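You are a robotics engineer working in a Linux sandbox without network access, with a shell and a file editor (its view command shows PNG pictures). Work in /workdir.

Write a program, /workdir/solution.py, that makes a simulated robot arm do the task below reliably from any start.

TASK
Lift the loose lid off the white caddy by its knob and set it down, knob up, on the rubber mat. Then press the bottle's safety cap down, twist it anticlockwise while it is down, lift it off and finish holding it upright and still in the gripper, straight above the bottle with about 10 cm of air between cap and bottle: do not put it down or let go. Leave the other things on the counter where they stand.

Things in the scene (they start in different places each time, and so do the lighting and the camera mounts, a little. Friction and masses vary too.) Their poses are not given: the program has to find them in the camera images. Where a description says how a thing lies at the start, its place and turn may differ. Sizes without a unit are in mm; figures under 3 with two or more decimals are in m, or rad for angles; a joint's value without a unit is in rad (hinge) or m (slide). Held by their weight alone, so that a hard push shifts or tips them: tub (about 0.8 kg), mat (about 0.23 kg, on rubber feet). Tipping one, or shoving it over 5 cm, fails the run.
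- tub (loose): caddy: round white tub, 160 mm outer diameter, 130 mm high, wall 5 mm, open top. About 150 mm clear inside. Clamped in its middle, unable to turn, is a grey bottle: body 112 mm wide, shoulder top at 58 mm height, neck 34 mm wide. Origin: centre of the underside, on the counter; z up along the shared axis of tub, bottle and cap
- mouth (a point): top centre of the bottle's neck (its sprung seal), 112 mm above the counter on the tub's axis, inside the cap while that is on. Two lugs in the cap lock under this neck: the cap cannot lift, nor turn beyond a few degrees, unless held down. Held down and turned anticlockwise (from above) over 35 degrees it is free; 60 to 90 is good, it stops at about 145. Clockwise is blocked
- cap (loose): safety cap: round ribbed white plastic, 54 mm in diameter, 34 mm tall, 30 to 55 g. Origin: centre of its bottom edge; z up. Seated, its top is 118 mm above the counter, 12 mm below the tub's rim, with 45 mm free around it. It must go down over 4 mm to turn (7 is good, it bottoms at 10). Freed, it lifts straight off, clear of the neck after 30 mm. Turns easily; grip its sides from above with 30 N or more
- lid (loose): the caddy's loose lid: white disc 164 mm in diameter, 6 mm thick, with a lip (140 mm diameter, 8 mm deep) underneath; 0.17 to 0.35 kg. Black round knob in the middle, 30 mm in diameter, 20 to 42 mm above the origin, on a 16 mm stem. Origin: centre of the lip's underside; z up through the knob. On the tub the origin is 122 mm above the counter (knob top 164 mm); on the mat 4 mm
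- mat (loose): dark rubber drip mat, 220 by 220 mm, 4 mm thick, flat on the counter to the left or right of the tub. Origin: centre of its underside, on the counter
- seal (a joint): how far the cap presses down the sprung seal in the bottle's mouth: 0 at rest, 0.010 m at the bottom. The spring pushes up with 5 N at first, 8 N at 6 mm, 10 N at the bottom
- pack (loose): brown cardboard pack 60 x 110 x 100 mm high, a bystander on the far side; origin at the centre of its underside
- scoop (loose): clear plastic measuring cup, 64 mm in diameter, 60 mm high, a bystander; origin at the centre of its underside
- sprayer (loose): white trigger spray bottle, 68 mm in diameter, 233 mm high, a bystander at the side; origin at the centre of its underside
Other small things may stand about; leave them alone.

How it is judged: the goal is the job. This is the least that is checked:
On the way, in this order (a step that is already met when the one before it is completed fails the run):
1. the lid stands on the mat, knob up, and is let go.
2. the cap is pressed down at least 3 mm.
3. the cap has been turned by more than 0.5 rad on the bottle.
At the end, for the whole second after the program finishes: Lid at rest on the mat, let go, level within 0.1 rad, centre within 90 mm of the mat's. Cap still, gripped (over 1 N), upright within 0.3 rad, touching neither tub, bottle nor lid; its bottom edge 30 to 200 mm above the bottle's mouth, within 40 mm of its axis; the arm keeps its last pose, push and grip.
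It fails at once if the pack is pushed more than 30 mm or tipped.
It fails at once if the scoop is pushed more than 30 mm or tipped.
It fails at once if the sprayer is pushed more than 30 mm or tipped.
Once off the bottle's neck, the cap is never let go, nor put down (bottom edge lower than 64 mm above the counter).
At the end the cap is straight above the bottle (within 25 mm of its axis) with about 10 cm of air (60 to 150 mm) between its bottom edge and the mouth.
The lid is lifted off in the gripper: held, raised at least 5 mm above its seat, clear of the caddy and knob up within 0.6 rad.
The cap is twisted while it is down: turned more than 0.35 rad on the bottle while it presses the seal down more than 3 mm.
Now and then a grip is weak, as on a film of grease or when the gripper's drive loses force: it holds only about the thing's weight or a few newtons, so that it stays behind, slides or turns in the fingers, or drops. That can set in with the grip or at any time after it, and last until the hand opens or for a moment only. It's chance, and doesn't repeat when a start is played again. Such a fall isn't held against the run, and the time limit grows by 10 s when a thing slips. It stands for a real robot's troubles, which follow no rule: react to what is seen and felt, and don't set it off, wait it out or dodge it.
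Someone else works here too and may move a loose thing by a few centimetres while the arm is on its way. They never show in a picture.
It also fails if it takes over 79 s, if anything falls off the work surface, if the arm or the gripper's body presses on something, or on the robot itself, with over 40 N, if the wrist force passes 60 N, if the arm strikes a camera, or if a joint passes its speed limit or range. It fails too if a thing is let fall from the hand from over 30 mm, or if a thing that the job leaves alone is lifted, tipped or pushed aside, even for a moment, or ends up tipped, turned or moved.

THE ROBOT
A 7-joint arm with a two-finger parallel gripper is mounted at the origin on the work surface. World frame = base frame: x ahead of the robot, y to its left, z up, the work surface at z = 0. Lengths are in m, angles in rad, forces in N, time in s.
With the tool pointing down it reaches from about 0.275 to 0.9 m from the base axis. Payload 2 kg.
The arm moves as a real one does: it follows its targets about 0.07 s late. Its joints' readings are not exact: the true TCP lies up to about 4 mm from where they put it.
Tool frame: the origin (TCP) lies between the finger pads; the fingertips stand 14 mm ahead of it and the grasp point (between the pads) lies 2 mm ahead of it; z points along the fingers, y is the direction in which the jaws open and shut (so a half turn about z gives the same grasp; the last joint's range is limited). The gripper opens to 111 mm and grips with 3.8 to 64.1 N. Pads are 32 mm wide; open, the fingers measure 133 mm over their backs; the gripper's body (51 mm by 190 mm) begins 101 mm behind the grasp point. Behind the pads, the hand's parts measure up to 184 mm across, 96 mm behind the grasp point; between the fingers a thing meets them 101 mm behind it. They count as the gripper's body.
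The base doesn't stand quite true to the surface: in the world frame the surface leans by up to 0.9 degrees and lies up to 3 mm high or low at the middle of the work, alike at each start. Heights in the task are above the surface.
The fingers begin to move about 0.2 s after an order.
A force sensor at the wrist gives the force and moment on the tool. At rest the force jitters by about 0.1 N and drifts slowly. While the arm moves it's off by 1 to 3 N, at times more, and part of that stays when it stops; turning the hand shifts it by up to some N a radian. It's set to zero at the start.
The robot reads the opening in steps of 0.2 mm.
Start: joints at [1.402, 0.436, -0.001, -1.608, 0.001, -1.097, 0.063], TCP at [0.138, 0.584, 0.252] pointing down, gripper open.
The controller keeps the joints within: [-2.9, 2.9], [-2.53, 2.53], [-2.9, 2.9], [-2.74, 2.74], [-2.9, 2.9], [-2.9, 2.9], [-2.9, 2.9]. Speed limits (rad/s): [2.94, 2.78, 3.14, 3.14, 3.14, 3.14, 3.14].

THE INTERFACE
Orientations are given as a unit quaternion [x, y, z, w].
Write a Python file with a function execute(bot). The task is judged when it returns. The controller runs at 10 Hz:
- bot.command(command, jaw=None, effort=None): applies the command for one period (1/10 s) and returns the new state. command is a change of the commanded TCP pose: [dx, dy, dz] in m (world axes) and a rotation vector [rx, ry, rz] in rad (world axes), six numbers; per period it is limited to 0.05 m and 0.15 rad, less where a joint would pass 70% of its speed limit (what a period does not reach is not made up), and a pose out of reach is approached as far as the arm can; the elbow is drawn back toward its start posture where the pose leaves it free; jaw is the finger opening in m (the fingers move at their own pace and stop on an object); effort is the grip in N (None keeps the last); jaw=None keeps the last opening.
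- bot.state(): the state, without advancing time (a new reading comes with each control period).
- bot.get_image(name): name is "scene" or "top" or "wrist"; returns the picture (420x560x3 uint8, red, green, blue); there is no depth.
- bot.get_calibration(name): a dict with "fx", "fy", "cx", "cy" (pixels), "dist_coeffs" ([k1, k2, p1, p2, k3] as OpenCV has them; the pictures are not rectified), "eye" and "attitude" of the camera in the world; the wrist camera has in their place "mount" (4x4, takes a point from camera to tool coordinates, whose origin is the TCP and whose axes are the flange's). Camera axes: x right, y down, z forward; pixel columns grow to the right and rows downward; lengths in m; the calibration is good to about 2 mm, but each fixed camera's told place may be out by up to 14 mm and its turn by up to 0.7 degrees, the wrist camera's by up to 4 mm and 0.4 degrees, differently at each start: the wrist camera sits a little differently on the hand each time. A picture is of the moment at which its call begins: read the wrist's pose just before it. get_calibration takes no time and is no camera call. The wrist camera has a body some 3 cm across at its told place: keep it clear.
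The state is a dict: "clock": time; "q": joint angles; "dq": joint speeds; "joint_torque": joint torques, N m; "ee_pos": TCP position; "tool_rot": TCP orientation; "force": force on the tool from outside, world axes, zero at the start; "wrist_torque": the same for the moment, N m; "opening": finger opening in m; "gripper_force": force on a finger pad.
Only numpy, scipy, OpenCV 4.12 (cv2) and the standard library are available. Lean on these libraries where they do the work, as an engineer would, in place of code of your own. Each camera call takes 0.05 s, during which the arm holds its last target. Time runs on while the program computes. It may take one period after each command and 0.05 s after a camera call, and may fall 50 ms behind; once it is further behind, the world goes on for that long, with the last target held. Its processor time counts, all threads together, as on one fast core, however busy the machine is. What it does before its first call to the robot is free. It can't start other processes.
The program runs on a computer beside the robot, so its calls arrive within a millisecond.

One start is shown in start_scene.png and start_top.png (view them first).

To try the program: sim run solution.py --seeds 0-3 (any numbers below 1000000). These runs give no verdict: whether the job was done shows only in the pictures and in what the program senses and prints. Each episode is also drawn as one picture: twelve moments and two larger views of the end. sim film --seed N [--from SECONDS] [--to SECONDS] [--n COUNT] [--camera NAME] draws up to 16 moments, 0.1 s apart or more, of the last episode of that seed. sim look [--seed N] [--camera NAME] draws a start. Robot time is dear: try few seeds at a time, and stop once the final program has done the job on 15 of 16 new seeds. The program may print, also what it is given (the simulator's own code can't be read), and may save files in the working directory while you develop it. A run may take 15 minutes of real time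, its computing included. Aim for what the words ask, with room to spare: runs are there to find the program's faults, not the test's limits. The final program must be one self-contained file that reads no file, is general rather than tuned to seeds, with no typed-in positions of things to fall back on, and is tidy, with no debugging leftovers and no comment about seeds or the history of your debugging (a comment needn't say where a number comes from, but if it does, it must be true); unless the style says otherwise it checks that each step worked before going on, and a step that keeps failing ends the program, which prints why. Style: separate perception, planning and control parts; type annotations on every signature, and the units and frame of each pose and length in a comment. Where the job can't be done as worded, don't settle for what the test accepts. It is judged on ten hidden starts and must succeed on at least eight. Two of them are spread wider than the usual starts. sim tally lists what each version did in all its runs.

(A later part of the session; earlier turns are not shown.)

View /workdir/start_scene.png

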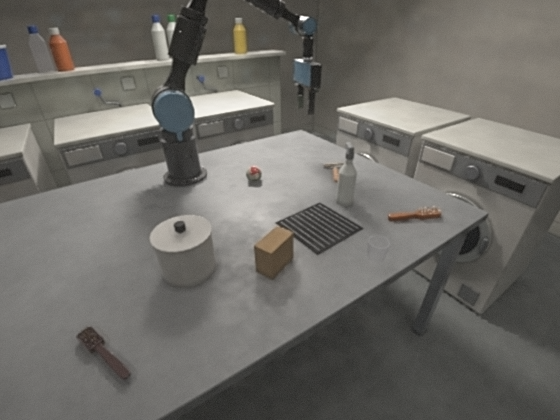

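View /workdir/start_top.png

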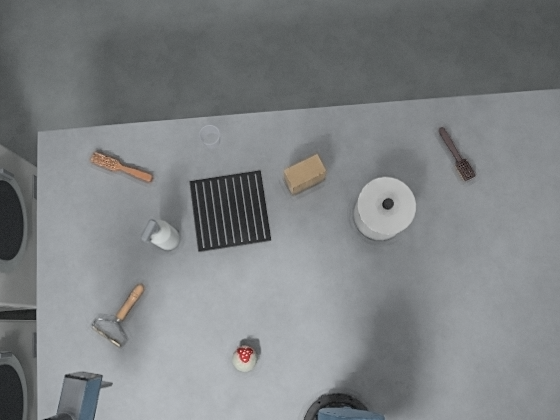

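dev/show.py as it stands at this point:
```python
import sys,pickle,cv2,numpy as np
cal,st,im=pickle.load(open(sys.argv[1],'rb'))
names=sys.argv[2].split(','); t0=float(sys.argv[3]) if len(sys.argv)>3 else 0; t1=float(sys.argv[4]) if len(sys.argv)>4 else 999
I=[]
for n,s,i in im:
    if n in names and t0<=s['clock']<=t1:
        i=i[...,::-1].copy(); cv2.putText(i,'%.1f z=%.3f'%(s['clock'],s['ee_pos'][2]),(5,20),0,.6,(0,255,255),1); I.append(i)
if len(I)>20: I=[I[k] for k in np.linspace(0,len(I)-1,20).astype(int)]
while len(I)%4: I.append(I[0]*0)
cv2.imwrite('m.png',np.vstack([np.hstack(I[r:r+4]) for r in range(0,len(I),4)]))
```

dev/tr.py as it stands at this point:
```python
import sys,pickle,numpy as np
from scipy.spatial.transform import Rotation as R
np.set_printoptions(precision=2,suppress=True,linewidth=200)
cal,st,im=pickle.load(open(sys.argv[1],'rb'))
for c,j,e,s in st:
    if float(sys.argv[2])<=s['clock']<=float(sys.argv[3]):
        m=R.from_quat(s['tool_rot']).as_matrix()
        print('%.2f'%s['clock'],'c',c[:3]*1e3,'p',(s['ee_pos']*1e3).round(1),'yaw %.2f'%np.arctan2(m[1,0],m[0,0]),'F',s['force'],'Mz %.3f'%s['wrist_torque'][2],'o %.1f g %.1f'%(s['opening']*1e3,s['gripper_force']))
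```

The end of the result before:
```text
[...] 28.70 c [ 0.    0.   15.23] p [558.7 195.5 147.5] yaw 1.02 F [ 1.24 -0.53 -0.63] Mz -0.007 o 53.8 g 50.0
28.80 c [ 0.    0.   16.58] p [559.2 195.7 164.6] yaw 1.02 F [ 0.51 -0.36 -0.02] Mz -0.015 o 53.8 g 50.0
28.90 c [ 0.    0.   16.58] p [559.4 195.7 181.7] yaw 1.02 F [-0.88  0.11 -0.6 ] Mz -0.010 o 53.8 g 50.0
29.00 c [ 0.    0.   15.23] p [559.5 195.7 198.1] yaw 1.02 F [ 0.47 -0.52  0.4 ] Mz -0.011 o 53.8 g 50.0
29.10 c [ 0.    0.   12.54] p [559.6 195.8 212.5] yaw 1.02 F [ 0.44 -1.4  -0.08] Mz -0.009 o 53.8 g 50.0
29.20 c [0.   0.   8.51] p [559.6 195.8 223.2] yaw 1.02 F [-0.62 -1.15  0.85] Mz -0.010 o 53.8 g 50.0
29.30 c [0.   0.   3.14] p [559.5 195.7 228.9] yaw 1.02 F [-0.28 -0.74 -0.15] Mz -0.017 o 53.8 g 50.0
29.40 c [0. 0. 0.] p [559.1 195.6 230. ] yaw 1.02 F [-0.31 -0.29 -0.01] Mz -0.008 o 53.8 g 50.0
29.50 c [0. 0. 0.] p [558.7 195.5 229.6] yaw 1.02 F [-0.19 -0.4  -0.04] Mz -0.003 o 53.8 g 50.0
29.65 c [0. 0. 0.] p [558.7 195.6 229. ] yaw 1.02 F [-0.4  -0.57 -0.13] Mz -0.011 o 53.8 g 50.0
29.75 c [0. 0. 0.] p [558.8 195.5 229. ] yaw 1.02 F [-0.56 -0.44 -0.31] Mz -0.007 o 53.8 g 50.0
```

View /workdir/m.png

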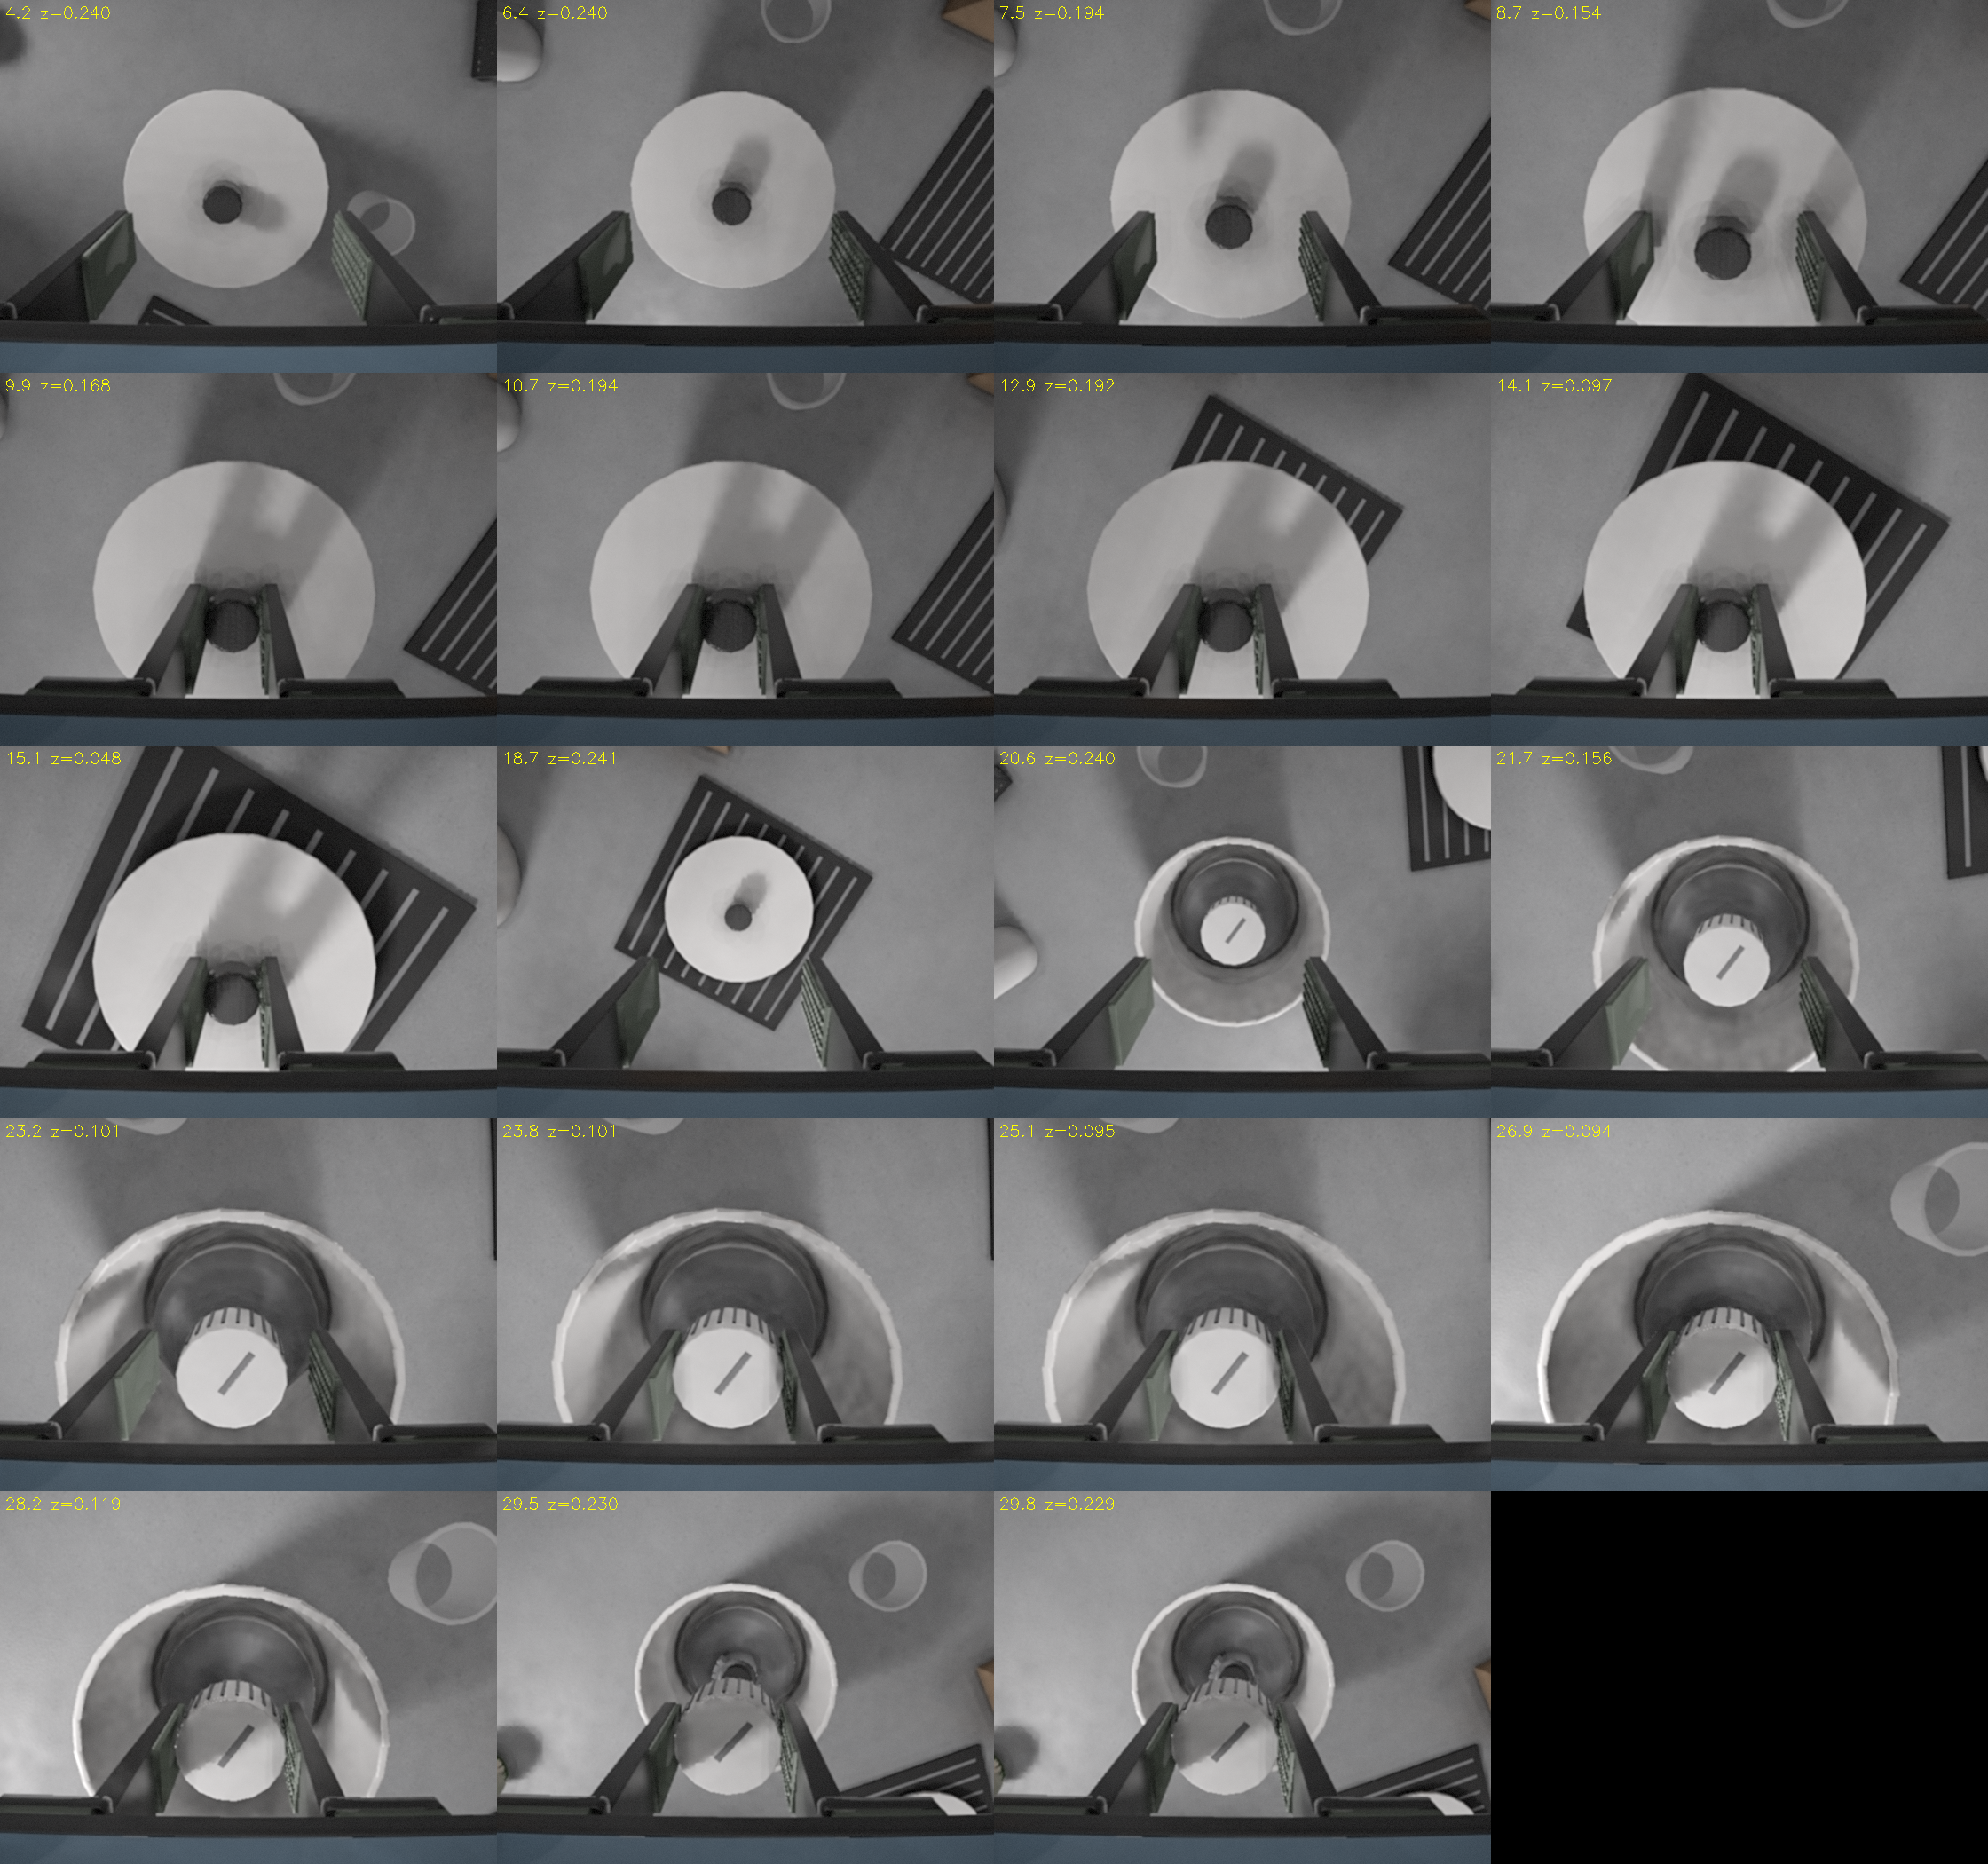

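```bash
cd /workdir; cat > dev/t3.py <<'E'
import sys
for fn in sys.argv[1:]:
    print(fn); cal,st,im=pickle.load(open(fn,'rb'))
    S=[s for *_,s in st]
    k=int(np.argmax([s['force'][2] for s in S])); print(' max Fz %.1f at %.1f'%(S[k]['force'][2],S[k]['clock']),' weak:',[(round(s['clock'],1),round(s['gripper_force'])) for s in S if 0<s['gripper_force']<45])
    capt=[s['clock'] for c,j,e,s in st if j==CAP_OPENING]; capt=capt[0] if capt else 999
    L=[];C=[]; seat=None
    for n,s,v in load(fn):
        if n!='wrist': continue
        p=s['ee_pos']
        try:
          if s['clock']<capt:
            z=p[2]-.021 if s['opening']<.04 else (.136 if s['clock']<10 else .018)
            f=locate_lid(v,Disc(np.r_[p[:2],z],UP)); L.append('%.2f/%.0f'%(f.support,f.centre[2]*1e3))
          else:
            f=locate_cap(v,Disc(np.r_[p[:2],p[2]+.016 if s['opening']<.06 else .118],UP))
            g=track_cap(v,f); C.append('%.2f/%.2f/%.0f'%(f.support,g.support,np.degrees(cap_heading(v,f))))
        except Setback as e: C.append('X')
    print(' lid',*L); print(' cap',*C)
E
cat solution.py dev/ld.py dev/t3.py > /tmp/t3.py; python3 /tmp/t3.py log_275387.pk log_293692.pk log_305798.pk log_278085.pk
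```

```text
log_275387.pk
 max Fz 9.5 at 18.7  weak: []
 lid 0.81/135 1.00/134 0.91/134 0.80/133 0.82/147 0.78/173 0.79/172 0.80/76 0.82/29 0.99/22
 cap 0.93/0.93/62 0.77/0.78/62 0.75/0.74/62 0.82/0.81/62 0.78/0.78/62 0.74/0.75/-40 0.74/0.77/-40 0.73/0.74/-40 0.73/0.73/-40
log_293692.pk
 max Fz 14.8 at 16.9  weak: [(28.4, 28), (28.5, 3)]
 lid 0.98/134 0.97/134 0.91/134 0.77/135 0.82/147 0.85/173 0.82/172 0.81/77 0.82/28 0.97/21
 cap 0.92/0.93/-56 0.80/0.80/-56 0.77/0.77/-56 0.73/0.74/-56 0.73/0.74/-56 0.72/0.72/22 0.71/0.71/22 0.59/0.62/17 0.64/0.62/17
log_305798.pk
 max Fz 8.5 at 26.8  weak: []
 lid 1.00/135 0.99/135 0.88/135 0.72/135 0.86/148 0.83/173 0.82/172 0.85/77 0.80/29 0.93/23
 cap 0.88/0.86/12 0.83/0.83/12 0.80/0.81/12 0.72/0.75/12 0.73/0.74/12 0.78/0.80/90 0.82/0.82/90 0.83/0.82/90 0.86/0.82/90
log_278085.pk
 max Fz 16.8 at 17.8  weak: []
 lid 0.93/131 0.95/131 0.78/131 0.77/131 0.84/144 0.79/170 0.78/169 0.81/73 0.78/25 1.00/16
 cap 0.95/0.94/-57 0.83/0.84/-57 0.83/0.82/-57 0.82/0.84/-57 0.82/0.84/-57 0.72/0.72/22 0.72/0.74/21 0.58/0.59/21 0.57/0.58/21
```

```bash
cd /workdir; cat > dev/inject.py <<'E'

class _Inj:
    """kind: drop/weak; thing: lid/cap; trigger on (dxy, dz, dyaw) since the grip"""
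    def __init__(s,b,faults): s.b=b; s.f=list(faults); s.g=None; s.act=None; s.n=0
    def __getattr__(s,k): return getattr(s.b,k)
    def command(s,c,jaw=None,effort=None):
        st=s.b.state()
        if jaw is not None and jaw>0: s.g=None; s.act=None
        if s.g is None and st['gripper_force']>40 and st['opening']>.02 and jaw is None and s.act is None: s.g=st
        if s.g is not None and s.act is None and s.f:
            kind,thing,trig=s.f[0]
            d=st['ee_pos']-s.g['ee_pos']; a=(Rotation.from_quat(st['tool_rot'])*Rotation.from_quat(s.g['tool_rot']).inv()).magnitude()
            if (thing=='cap')==(s.g['opening']>.045) and trig(np.hypot(*d[:2]),d[2],a):
                s.act=kind; s.n=0; s.f.pop(0); print('INJECT',kind,thing,'%.1f'%st['clock'])
        if s.act=='weak': effort=3.8
        if s.act=='drop':
            if s.n==0: jaw=s.g['opening']+.003
            if s.n==3: jaw=0.
        s.n+=1
        return s.b.command(c,jaw=jaw,effort=effort)
_ex0=execute
def execute(bot): _ex0(_Inj(bot,FAULTS))
E
cat > dev/inj.sh <<'E'
#!/bin/bash
# usage: inj.sh seed 'faults'
cd /workdir; (cat solution.py; echo "FAULTS=[$2]"; cat dev/inject.py dev/logger.py) > dev/inj_$1.py; sim run dev/inj_$1.py --seeds $1
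E
chmod +x dev/inj.sh
dev/inj.sh 5 '("drop","lid",lambda r,z,a:r>.13),("weak","cap",lambda r,z,a:True),("drop","cap",lambda r,z,a:z>.11)'
dev/inj.sh 6 '("drop","lid",lambda r,z,a:r>.005),("weak","cap",lambda r,z,a:a>.15),("drop","cap",lambda r,z,a:z>.02)'
```

```text
seed 5: ran (54.85 s, 0.45 s of it while the program computed)
  peaks (forces smoothed over 0.04 s; joint_speed as a share of its limit): {'wrist_N': 16.59, 'joint_speed': 0.37}
  printed:
    INJECT drop lid 13.1
    13.7 s, moving the lid: it slipped out of the fingers
    INJECT weak cap 34.0
    35.5 s, opening the bottle: the cap did not go down
    INJECT drop cap 44.4
    45.0 s, opening the bottle: it slipped out of the fingers
    51.0 s, opening the bottle: the cap is not to be seen
    52.6 s, opening the bottle: the cap is not to be seen
    53.5 s, opening the bottle: the cap is not to be seen
    Stopped: opening the bottle went wrong 5 times
    LOG log_289590.pk
seed 5 drawn, picture: /workdir/pics/film_7_5.png
1 run
seed 6: ran (38.18 s, 0.42 s of it while the program computed)
  peaks (forces smoothed over 0.04 s; joint_speed as a share of its limit): {'wrist_N': 15.84, 'joint_speed': 0.37}
  printed:
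    INJECT drop lid 11.1
    11.7 s, moving the lid: it slipped out of the fingers
    INJECT weak cap 32.6
    Done: cap turned 77 degrees, held 103 mm above the mouth
    LOG log_313141.pk
seed 6 drawn, picture: /workdir/pics/film_8_6.png
1 run
```

```bash
cd /workdir; python3 dev/show.py log_289590.pk wrist 12; python3 dev/tr.py log_313141.pk 32 37;  python3 dev/tr.py log_289590.pk 44 54; sim film --seed 5 --from 44.3 --to 45.8 --n 16 --camera wrist
```

View /workdir/m.png

```text
32.02 c [0. 0. 0.] p [500.4 175.6  96.4] yaw -0.34 F [-1.33 -4.23  7.56] Mz 0.145 o 53.9 g 50.0
32.12 c [0. 0. 0.] p [500.4 175.7  96.4] yaw -0.34 F [-1.37 -4.08  7.6 ] Mz 0.139 o 53.9 g 50.0
32.27 c [0. 0. 0.] p [500.4 175.6  96.4] yaw -0.34 F [-0.96 -4.31  7.77] Mz 0.115 o 53.9 g 50.0
32.38 c [0. 0. 0.] p [500.6 175.7  95.9] yaw -0.31 F [-0.   -4.54  8.96] Mz 0.097 o 53.9 g 50.0
32.48 c [0. 0. 0.] p [500.6 175.8  95.5] yaw -0.25 F [ 1.3  -4.09  8.42] Mz 0.096 o 53.9 g 50.0
32.58 c [0. 0. 0.] p [500.7 175.9  95.5] yaw -0.18 F [ 1.18 -3.92  7.84] Mz 0.092 o 53.9 g 50.0
32.67 c [0. 0. 0.] p [500.7 176.   95.5] yaw -0.08 F [ 2.24 -3.31  6.55] Mz 0.103 o 54.9 g 3.8
32.77 c [0. 0. 0.] p [500.7 176.   95.5] yaw 0.02 F [ 1.69 -2.87  5.99] Mz 0.086 o 54.9 g 3.8
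32.88 c [0. 0. 0.] p [500.8 176.   95.5] yaw 0.14 F [ 2.32 -1.98  6.64] Mz 0.070 o 54.9 g 3.8
32.98 c [0. 0. 0.] p [500.8 176.   95.5] yaw 0.27 F [ 1.31 -2.01  6.24] Mz 0.057 o 54.9 g 3.8
33.08 c [0. 0. 0.] p [500.8 175.9  95.5] yaw 0.39 F [ 2.04 -1.97  7.41] Mz 0.049 o 54.9 g 3.8
33.17 c [0. 0. 0.] p [500.8 175.9  95.5] yaw 0.52 F [ 0.67 -1.56  6.8 ] Mz 0.009 o 54.9 g 3.8
33.27 c [0. 0. 0.] p [500.8 175.8  95.5] yaw 0.64 F [ 0.88 -1.57  7.02] Mz 0.020 o 54.9 g 3.8
33.38 c [0. 0. 0.] p [500.7 175.7  95.5] yaw 0.75 F [ 0.38 -1.63  6.42] Mz 0.011 o 54.9 g 3.8
33.48 c [0. 0. 0.] p [500.8 175.7  95.5] yaw 0.84 F [ 0.42 -0.26  6.44] Mz 0.009 o 54.9 g 3.8
33.58 c [0. 0. 0.] p [500.8 175.7  95.5] yaw 0.92 F [-0.08 -0.24  7.  ] Mz -0.004 o 54.9 g 3.8
33.67 c [0. 0. 0.] p [500.8 175.7  95.5] yaw 0.98 F [-0.32 -0.39  6.67] Mz -0.013 o 54.9 g 3.8
33.77 c [0. 0. 0.] p [500.8 175.6  95.5] yaw 1.01 F [1.24 0.4  6.66] Mz 0.010 o 54.9 g 3.8
33.88 c [0. 0. 0.] p [500.8 175.6  95.8] yaw 1.02 F [1.06 0.02 6.83] Mz 0.007 o 54.9 g 3.8
33.98 c [0. 0. 0.] p [500.8 175.6  96.3] yaw 1.02 F [ 0.71 -0.01  6.75] Mz -0.002 o 54.9 g 3.8
34.12 c [0.   0.   0.49] p [500.8 175.7  96.4] yaw 1.02 F [ 0.96 -1.46  6.39] Mz 0.001 o 54.9 g 3.8
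34.23 c [0.  0.  1.3] p [500.8 175.6  97. ] yaw 1.02 F [ 0.76 -0.55  5.88] Mz 0.008 o 54.9 g 3.8
34.33 c [0.   0.   1.84] p [500.8 175.6  97.9] yaw 1.02 F [ 1.49 -0.66  5.17] Mz 0.012 o 54.9 g 3.8
34.42 c [0.   0.   2.11] p [500.7 175.6  99.4] yaw 1.02 F [ 2.35 -0.31  4.49] Mz 0.017 o 54.9 g 3.8
34.52 c [0.   0.   2.11] p [499.5 175.4 101.3] yaw 1.02 F [ 0.79 -0.26 -0.98] Mz 0.020 o 54.9 g 3.8
34.62 c [0.   0.   1.84] p [499.4 175.4 103.6] yaw 1.02 F [ 0.48 -0.1  -0.5 ] Mz 0.015 o 54.9 g 3.8
34.73 c [0.  0.  1.3] p [499.9 175.5 105.9] yaw 1.02 F [ 0.41 -0.17 -0.27] Mz 0.011 o 54.9 g 3.8
34.83 c [0.   0.   0.49] p [500.1 175.6 107.2] yaw 1.02 F [ 0.33 -0.39 -0.69] Mz 0.003 o 54.9 g 3.8
34.92 c [0. 0. 0.] p [500.2 175.6 107.8] yaw 1.02 F [ 0.16 -0.35 -0.64] Mz 0.005 o 54.9 g 3.8
35.02 c [0.   0.   3.11] p [499.9 175.5 108.6] yaw 1.02 F [ 0.37 -0.72 -0.64] Mz 0.001 o 54.9 g 3.8
35.12 c [0.   0.   5.78] p [499.4 175.3 111.8] yaw 1.02 F [ 0.42  0.08 -0.78] Mz 0.009 o 54.9 g 3.8
35.23 c [0.   0.   3.11] p [500.2 175.6 117.5] yaw 1.02 F [ 1.16 -0.05 -0.02] Mz 0.035 o 54.9 g 3.8
35.33 c [0. 0. 0.] p [500.9 175.8 120.7] yaw 1.02 F [ 0.78 -0.05  0.04] Mz 0.011 o 54.9 g 3.8
35.48 c [0.   0.   3.14] p [499.9 175.6 121.1] yaw 1.02 F [ 0.7  -0.2  -0.75] Mz 0.016 o 54.9 g 3.8
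35.58 c [0.   0.   8.51] p [499.1 175.1 124.4] yaw 1.02 F [ 0.92 -0.78 -2.02] Mz 0.028 o 54.9 g 3.8
35.67 c [ 0.    0.   12.54] p [499.2 175.1 134.6] yaw 1.02 F [ 0.51 -0.89 -1.5 ] Mz 0.026 o 54.9 g 3.8
35.77 c [ 0.    0.   15.23] p [500.  175.4 149.8] yaw 1.02 F [ 0.86  0.08 -1.4 ] Mz 0.017 o 54.9 g 3.8
35.88 c [ 0.    0.   16.58] p [500.4 175.6 166.7] yaw 1.02 F [-0.08  0.18 -0.55] Mz 0.025 o 54.9 g 3.8
35.98 c [ 0.    0.   16.58] p [500.5 175.6 183.7] yaw 1.02 F [ 1.17 -0.45 -1.69] Mz 0.021 o 54.9 g 3.8
36.08 c [ 0.    0.   15.23] p [500.6 175.7 200.1] yaw 1.02 F [-0.39 -0.02  0.22] Mz 0.029 o 54.9 g 3.8
36.17 c [ 0.    0.   12.54] p [500.8 175.7 214.5] yaw 1.02 F [ 1.   -0.36  0.23] Mz 0.009 o 54.9 g 3.8
36.27 c [0.   0.   8.51] p [500.9 175.8 225.5] yaw 1.02 F [ 0.71 -0.67  0.35] Mz 0.016 o 54.9 g 3.8
36.38 c [0.   0.   3.14] p [500.8 175.7 231.3] yaw 1.02 F [ 0.81 -0.33  0.05] Mz 0.008 o 54.9 g 3.8
36.48 c [0. 0. 0.] p [500.4 175.6 232.4] yaw 1.02 F [ 0.69 -0.48 -0.3 ] Mz 0.019 o 54.9 g 3.8
36.58 c [0. 0. 0.] p [499.9 175.4 231.8] yaw 1.02 F [ 0.55 -0.37 -0.45] Mz 0.013 o 54.9 g 3.8
36.73 c [0. 0. 0.] p [499.9 175.6 231.2] yaw 1.02 F [ 0.95 -0.48 -0.57] Mz 0.033 o 54.9 g 3.8
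36.83 c [0. 0. 0.] p [500.  175.5 231.3] yaw 1.02 F [ 0.87 -0.43 -0.67] Mz 0.021 o 54.9 g 3.8
44.00 c [ 0.    0.   15.23] p [ 431.4 -279.3  143.1] yaw 0.04 F [ 2.87 -1.19 -0.83] Mz -0.050 o 52.8 g 49.9
44.10 c [ 0.    0.   16.58] p [ 431.8 -279.5  160. ] yaw 0.04 F [ 2.5  -1.41 -0.01] Mz -0.066 o 52.8 g 49.9
44.20 c [ 0.    0.   16.58] p [ 431.9 -279.6  177. ] yaw 0.04 F [ 1.55 -2.1   0.91] Mz -0.056 o 52.8 g 49.9
44.30 c [ 0.    0.   15.23] p [ 432.  -279.7  193.4] yaw 0.04 F [ 2.2  -1.86  0.  ] Mz -0.041 o 52.8 g 49.9
44.40 c [ 0.    0.   12.54] p [ 432.1 -279.8  207.8] yaw 0.04 F [ 1.75 -1.27 -0.9 ] Mz -0.053 o 52.8 g 49.9
44.50 c [0.   0.   8.51] p [ 432.2 -279.8  218.9] yaw 0.04 F [ 2.15 -0.74 -0.05] Mz -0.044 o 52.8 g 49.9
44.60 c [0.   0.   3.14] p [ 432.2 -279.8  224.7] yaw 0.04 F [ 2.52 -1.17  0.77] Mz -0.047 o 52.8 g 49.9
44.70 c [0. 0. 0.] p [ 431.9 -279.6  225.8] yaw 0.04 F [ 2.82 -0.68  0.21] Mz -0.066 o 55.4 g 0.0
44.80 c [0. 0. 0.] p [ 431.5 -279.3  225.2] yaw 0.04 F [ 2.65 -1.23 -0.15] Mz -0.057 o 55.7 g 0.0
44.95 c [0. 0. 0.] p [ 431.4 -279.2  224.5] yaw 0.04 F [ 2.46 -0.91 -0.08] Mz -0.055 o 49.6 g 0.0
45.05 c [0. 0. 0.] p [ 431.5 -279.4  224.6] yaw 0.04 F [ 2.2  -1.01 -0.19] Mz -0.054 o 24.3 g 0.0
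45.15 c [0. 0. 0.] p [ 431.5 -279.5  224.7] yaw 0.04 F [ 2.36 -0.91  0.13] Mz -0.059 o 3.7 g 0.0
45.25 c [0. 0. 0.] p [ 431.6 -279.4  224.8] yaw 0.04 F [ 2.27 -0.99  0.07] Mz -0.056 o 0.5 g 0.0
45.35 c [0. 0. 0.] p [ 431.6 -279.4  224.8] yaw 0.04 F [ 2.41 -0.92  0.04] Mz -0.048 o 18.4 g 0.0
45.45 c [0. 0. 0.] p [ 431.6 -279.4  224.8] yaw 0.04 F [ 2.37 -0.98 -0.24] Mz -0.050 o 46.0 g 0.0
45.55 c [0. 0. 0.] p [ 431.6 -279.4  224.8] yaw 0.04 F [ 2.35 -0.79 -0.  ] Mz -0.057 o 74.2 g 0.0
45.65 c [0. 0. 0.] p [ 431.6 -279.4  224.8] yaw 0.04 F [ 2.36 -0.9  -0.07] Mz -0.050 o 82.8 g 0.0
45.75 c [ 0.    0.   -3.09] p [ 431.7 -279.5  224.1] yaw 0.04 F [ 2.32 -1.42  0.74] Mz -0.067 o 83.9 g 0.0
45.85 c [ 0.    0.   -8.16] p [ 432.7 -280.1  219.8] yaw 0.04 F [ 3.34 -0.4   1.4 ] Mz -0.061 o 84.0 g 0.0
45.95 c [  0.     0.   -11.53] p [ 432.3 -279.8  209.6] yaw 0.04 F [1.75 0.02 1.27] Mz -0.041 o 84.0 g 0.0
46.05 c [  0.     0.   -13.22] p [ 431.6 -279.4  196.2] yaw 0.04 F [ 1.88 -0.9  -0.1 ] Mz -0.040 o 84.0 g 0.0
46.15 c [  0.     0.   -13.22] p [ 431.3 -279.2  182.2] yaw 0.04 F [ 2.24 -0.67  0.36] Mz -0.062 o 84.0 g 0.0
46.25 c [  0.     0.   -11.53] p [ 431.1 -279.1  169.2] yaw 0.04 F [ 2.76 -1.67  0.22] Mz -0.039 o 84.0 g 0.0
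46.35 c [ 0.    0.   -8.16] p [ 431. -279.  159.] yaw 0.04 F [ 2.61 -1.47 -0.34] Mz -0.049 o 84.0 g 0.0
46.45 c [ 0.    0.   -3.09] p [ 430.9 -279.   153. ] yaw 0.04 F [ 3.02 -1.04 -0.75] Mz -0.055 o 84.0 g 0.0
46.55 c [0. 0. 0.] p [ 431.2 -279.2  151.9] yaw 0.04 F [ 2.38 -0.95  0.16] Mz -0.054 o 84.0 g 0.0
46.65 c [-0.  0.  0.] p [ 430.9 -279.1  152. ] yaw 0.03 F [ 2.12 -1.25 -0.36] Mz -0.045 o 84.0 g 0.0
46.75 c [-0.    0.01  0.  ] p [ 431.2 -279.4  152.9] yaw -0.00 F [ 2.57 -0.41 -0.15] Mz -0.059 o 84.0 g 0.0
46.85 c [-0.    0.01  0.  ] p [ 431.7 -279.8  153.9] yaw -0.06 F [ 2.86 -1.19 -0.27] Mz -0.058 o 84.0 g 0.0
46.95 c [-0.    0.01  0.  ] p [ 431.9 -279.9  154. ] yaw -0.14 F [ 2.9  -1.2   0.11] Mz -0.075 o 84.0 g 0.0
47.05 c [-0.    0.01  0.  ] p [ 431.9 -279.7  153.9] yaw -0.24 F [ 2.05 -1.97 -0.82] Mz -0.064 o 84.0 g 0.0
47.15 c [-0.    0.01  0.  ] p [ 431.9 -279.7  153.8] yaw -0.35 F [ 2.49 -1.51 -0.32] Mz -0.079 o 84.0 g 0.0
47.25 c [-0.    0.01  0.  ] p [ 431.9 -279.6  153.8] yaw -0.47 F [ 1.93 -1.09 -0.83] Mz -0.095 o 84.0 g 0.0
47.35 c [-0.    0.01  0.  ] p [ 431.9 -279.5  153.7] yaw -0.60 F [ 2.58 -1.58 -1.02] Mz -0.100 o 84.0 g 0.0
47.45 c [-0.    0.01  0.  ] p [ 431.9 -279.5  153.7] yaw -0.73 F [ 3.63 -2.35  0.08] Mz -0.120 o 84.0 g 0.0
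47.55 c [-0.    0.01  0.  ] p [ 432.  -279.4  153.7] yaw -0.85 F [ 2.5  -3.18  0.22] Mz -0.126 o 84.0 g 0.0
47.65 c [-0.    0.01  0.  ] p [ 432.  -279.4  153.6] yaw -0.97 F [ 2.24 -3.6   0.02] Mz -0.127 o 84.0 g 0.0
47.75 c [-0.    0.01  0.  ] p [ 432.  -279.3  153.6] yaw -1.07 F [ 3.17 -3.4  -0.11] Mz -0.146 o 84.0 g 0.0
47.85 c [-0.    0.01  0.  ] p [ 432.  -279.3  153.5] yaw -1.15 F [ 1.73 -1.99  0.02] Mz -0.135 o 84.0 g 0.0
47.95 c [-0.    0.01  0.  ] p [ 432.  -279.3  153.5] yaw -1.21 F [ 2.52 -3.04  0.12] Mz -0.146 o 84.0 g 0.0
48.05 c [-0.  0.  0.] p [ 432.  -279.3  153.5] yaw -1.24 F [ 2.45 -3.43  0.25] Mz -0.151 o 84.0 g 0.0
48.15 c [0. 0. 0.] p [ 432.2 -279.3  153.1] yaw -1.25 F [ 2.36 -3.36  0.02] Mz -0.161 o 84.0 g 0.0
48.25 c [0. 0. 0.] p [ 432.2 -279.1  152.7] yaw -1.26 F [ 2.24 -3.4   0.06] Mz -0.156 o 84.0 g 0.0
48.40 c [ 1.42 -1.73  0.  ] p [ 431.8 -279.8  152.7] yaw -1.26 F [ 1.85 -3.52 -0.15] Mz -0.159 o 84.0 g 0.0
48.50 c [ 3.12 -3.8   0.  ] p [ 433.7 -282.   153.3] yaw -1.26 F [ 1.01 -3.32 -0.18] Mz -0.150 o 84.0 g 0.0
48.60 c [ 3.12 -3.8   0.  ] p [ 437.8 -286.4  153.8] yaw -1.26 F [ 2.16 -3.06  0.67] Mz -0.144 o 84.0 g 0.0
48.70 c [ 1.42 -1.73  0.  ] p [ 440.2 -290.1  153.1] yaw -1.26 F [ 2.82 -3.85  0.37] Mz -0.153 o 84.0 g 0.0
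48.80 c [0. 0. 0.] p [ 440.5 -291.1  152.3] yaw -1.26 F [ 2.18 -3.71  0.04] Mz -0.159 o 84.0 g 0.0
48.90 c [0. 0. 0.] p [ 440.7 -290.8  152.1] yaw -1.26 F [ 2.04 -3.67 -0.07] Mz -0.155 o 84.0 g 0.0
49.05 c [ 0.01 -0.02 -0.94] p [ 440.6 -290.1  152.3] yaw -1.26 F [ 1.99 -3.28  0.06] Mz -0.152 o 84.0 g 0.0
49.15 c [ 0.02 -0.06 -2.63] p [ 440.9 -290.2  151.1] yaw -1.25 F [ 2.86 -3.15  0.11] Mz -0.152 o 84.0 g 0.0
49.25 c [ 0.02 -0.08 -4.  ] p [ 441.2 -290.3  148.7] yaw -1.25 F [ 2.28 -3.55  0.36] Mz -0.153 o 84.0 g 0.0
49.35 c [ 0.03 -0.11 -5.07] p [ 441.1 -290.6  144.1] yaw -1.26 F [ 2.43 -3.84  0.38] Mz -0.164 o 84.0 g 0.0
49.45 c [ 0.03 -0.12 -5.84] p [ 440.8 -290.7  138. ] yaw -1.26 F [ 2.67 -3.04  0.74] Mz -0.149 o 84.0 g 0.0
49.55 c [ 0.04 -0.13 -6.3 ] p [ 440.7 -290.7  131.4] yaw -1.26 F [ 2.25 -4.05 -0.02] Mz -0.156 o 84.0 g 0.0
49.65 c [ 0.04 -0.14 -6.45] p [ 440.7 -290.9  124.9] yaw -1.26 F [ 2.   -2.7   0.09] Mz -0.143 o 84.0 g 0.0
49.75 c [ 0.04 -0.13 -6.3 ] p [ 440.7 -291.   118.5] yaw -1.26 F [ 1.46 -3.14  0.98] Mz -0.158 o 84.0 g 0.0
49.85 c [ 0.03 -0.12 -5.84] p [ 440.8 -291.1  112.4] yaw -1.26 F [ 1.86 -3.73  0.14] Mz -0.164 o 84.0 g 0.0
49.95 c [ 0.03 -0.11 -5.07] p [ 440.8 -291.2  106.9] yaw -1.26 F [ 2.69 -3.34  0.18] Mz -0.153 o 84.0 g 0.0
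50.05 c [ 0.02 -0.08 -4.  ] p [ 440.8 -291.3  102.3] yaw -1.26 F [ 2.34 -3.23  0.26] Mz -0.164 o 84.0 g 0.0
50.15 c [ 0.02 -0.06 -2.63] p [ 440.8 -291.4   98.9] yaw -1.26 F [ 2.08 -3.2  -0.02] Mz -0.165 o 84.0 g 0.0
50.25 c [ 0.01 -0.02 -0.94] p [ 440.8 -291.4   97. ] yaw -1.26 F [ 2.   -3.44  0.02] Mz -0.158 o 84.0 g 0.0
50.35 c [0. 0. 0.] p [ 440.8 -291.5   96.4] yaw -1.26 F [ 2.15 -3.32  0.33] Mz -0.148 o 84.0 g 0.0
50.45 c [0. 0. 0.] p [ 440.8 -291.4   96.1] yaw -1.26 F [ 2.31 -3.43  0.08] Mz -0.159 o 84.0 g 0.0
50.60 c [0. 0. 0.] p [ 440.8 -291.4   96.3] yaw -1.26 F [ 2.17 -3.28  0.08] Mz -0.152 o 84.0 g 0.0
50.70 c [0. 0. 0.] p [ 440.9 -291.4   96.6] yaw -1.26 F [ 2.19 -3.2   0.04] Mz -0.154 o 84.0 g 0.0
50.80 c [0. 0. 0.] p [ 441.  -291.4   96.7] yaw -1.26 F [ 2.39 -3.42 -0.03] Mz -0.160 o 66.0 g 0.0
50.90 c [0. 0. 0.] p [ 440.7 -291.6   96.8] yaw -1.26 F [ 1.5  -3.76  0.68] Mz -0.150 o 57.3 g 49.1
51.00 c [0. 0. 0.] p [ 440.7 -291.6   96.8] yaw -1.26 F [ 1.4  -3.78  0.69] Mz -0.135 o 57.3 g 49.1
51.15 c [0. 0. 0.] p [ 440.7 -291.6   96.8] yaw -1.26 F [ 1.24 -3.99  0.79] Mz -0.134 o 57.3 g 49.1
51.25 c [0. 0. 0.] p [ 440.7 -291.6   96.8] yaw -1.26 F [ 0.88 -4.36  0.98] Mz -0.131 o 57.3 g 49.1
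51.35 c [0. 0. 0.] p [ 441.4 -291.3   96.7] yaw -1.26 F [ 2.29 -3.3  -0.16] Mz -0.162 o 74.9 g 0.0
51.45 c [0. 0. 0.] p [ 441.3 -291.3   96.8] yaw -1.26 F [ 2.06 -3.29 -0.26] Mz -0.153 o 82.9 g 0.0
51.55 c [0.  0.  3.1] p [ 441.2 -291.5   97.5] yaw -1.26 F [ 2.01 -3.08 -0.66] Mz -0.155 o 83.9 g 0.0
51.65 c [0. 0. 8.] p [ 439.7 -290.8  101.7] yaw -1.26 F [ 2.68 -3.16  0.49] Mz -0.168 o 84.0 g 0.0
51.75 c [ 0.    0.   10.94] p [ 440.  -291.   111.5] yaw -1.26 F [ 1.9  -3.46 -0.34] Mz -0.164 o 84.0 g 0.0
51.85 c [ 0.    0.   11.92] p [ 441.  -291.6  124.3] yaw -1.26 F [ 1.3  -3.02 -0.84] Mz -0.158 o 84.0 g 0.0
51.95 c [ 0.    0.   10.94] p [ 441.6 -291.7  136.7] yaw -1.26 F [ 2.55 -3.4   0.07] Mz -0.149 o 84.0 g 0.0
52.05 c [0. 0. 8.] p [ 441.8 -291.7  146.7] yaw -1.25 F [ 2.41 -3.17  0.84] Mz -0.151 o 84.0 g 0.0
52.15 c [0.  0.  3.1] p [ 441.6 -291.9  152.7] yaw -1.26 F [ 1.75 -3.61  0.48] Mz -0.150 o 84.0 g 0.0
52.25 c [0. 0. 0.] p [ 441.2 -291.8  153.8] yaw -1.26 F [ 1.89 -3.72 -0.21] Mz -0.157 o 84.0 g 0.0
52.35 c [-0.15 -0.23  0.  ] p [ 441.5 -291.6  153.6] yaw -1.26 F [ 2.24 -3.4  -0.2 ] Mz -0.161 o 84.0 g 0.0
52.45 c [-0.15 -0.23  0.  ] p [ 441.3 -291.8  153.2] yaw -1.26 F [ 2.27 -3.41 -0.12] Mz -0.170 o 84.0 g 0.0
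52.55 c [0. 0. 0.] p [ 441.  -292.2  152.9] yaw -1.27 F [ 2.12 -3.98 -0.07] Mz -0.160 o 84.0 g 0.0
52.65 c [0. 0. 0.] p [ 440.7 -292.   152.6] yaw -1.27 F [ 2.11 -3.77 -0.4 ] Mz -0.158 o 84.0 g 0.0
52.80 c [0. 0. 0.] p [ 440.5 -291.9  152.3] yaw -1.27 F [ 2.1  -3.56  0.09] Mz -0.168 o 84.0 g 0.0
52.90 c [0. 0. 0.] p [ 440.4 -291.8  152.1] yaw -1.27 F [ 1.96 -3.55 -0.  ] Mz -0.162 o 84.0 g 0.0
53.00 c [0. 0. 0.] p [ 440.4 -291.7  152.1] yaw -1.27 F [ 1.91 -3.58 -0.23] Mz -0.149 o 84.0 g 0.0
53.10 c [0. 0. 0.] p [ 440.4 -291.8  152.4] yaw -1.27 F [ 2.14 -3.57  0.04] Mz -0.152 o 84.0 g 0.0
53.20 c [0. 0. 0.] p [ 440.5 -291.9  152.7] yaw -1.27 F [ 2.23 -3.64  0.03] Mz -0.159 o 84.0 g 0.0
53.30 c [0. 0. 0.] p [ 440.6 -291.9  152.8] yaw -1.27 F [ 2.23 -3.61  0.13] Mz -0.153 o 84.0 g 0.0
53.40 c [0. 0. 0.] p [ 440.6 -291.9  152.8] yaw -1.27 F [ 2.19 -3.58  0.2 ] Mz -0.161 o 84.0 g 0.0
53.50 c [0. 0. 0.] p [ 440.6 -291.9  152.7] yaw -1.27 F [ 2.22 -3.61  0.23] Mz -0.164 o 84.0 g 0.0
picture: /workdir/pics/part_0_5.png
```

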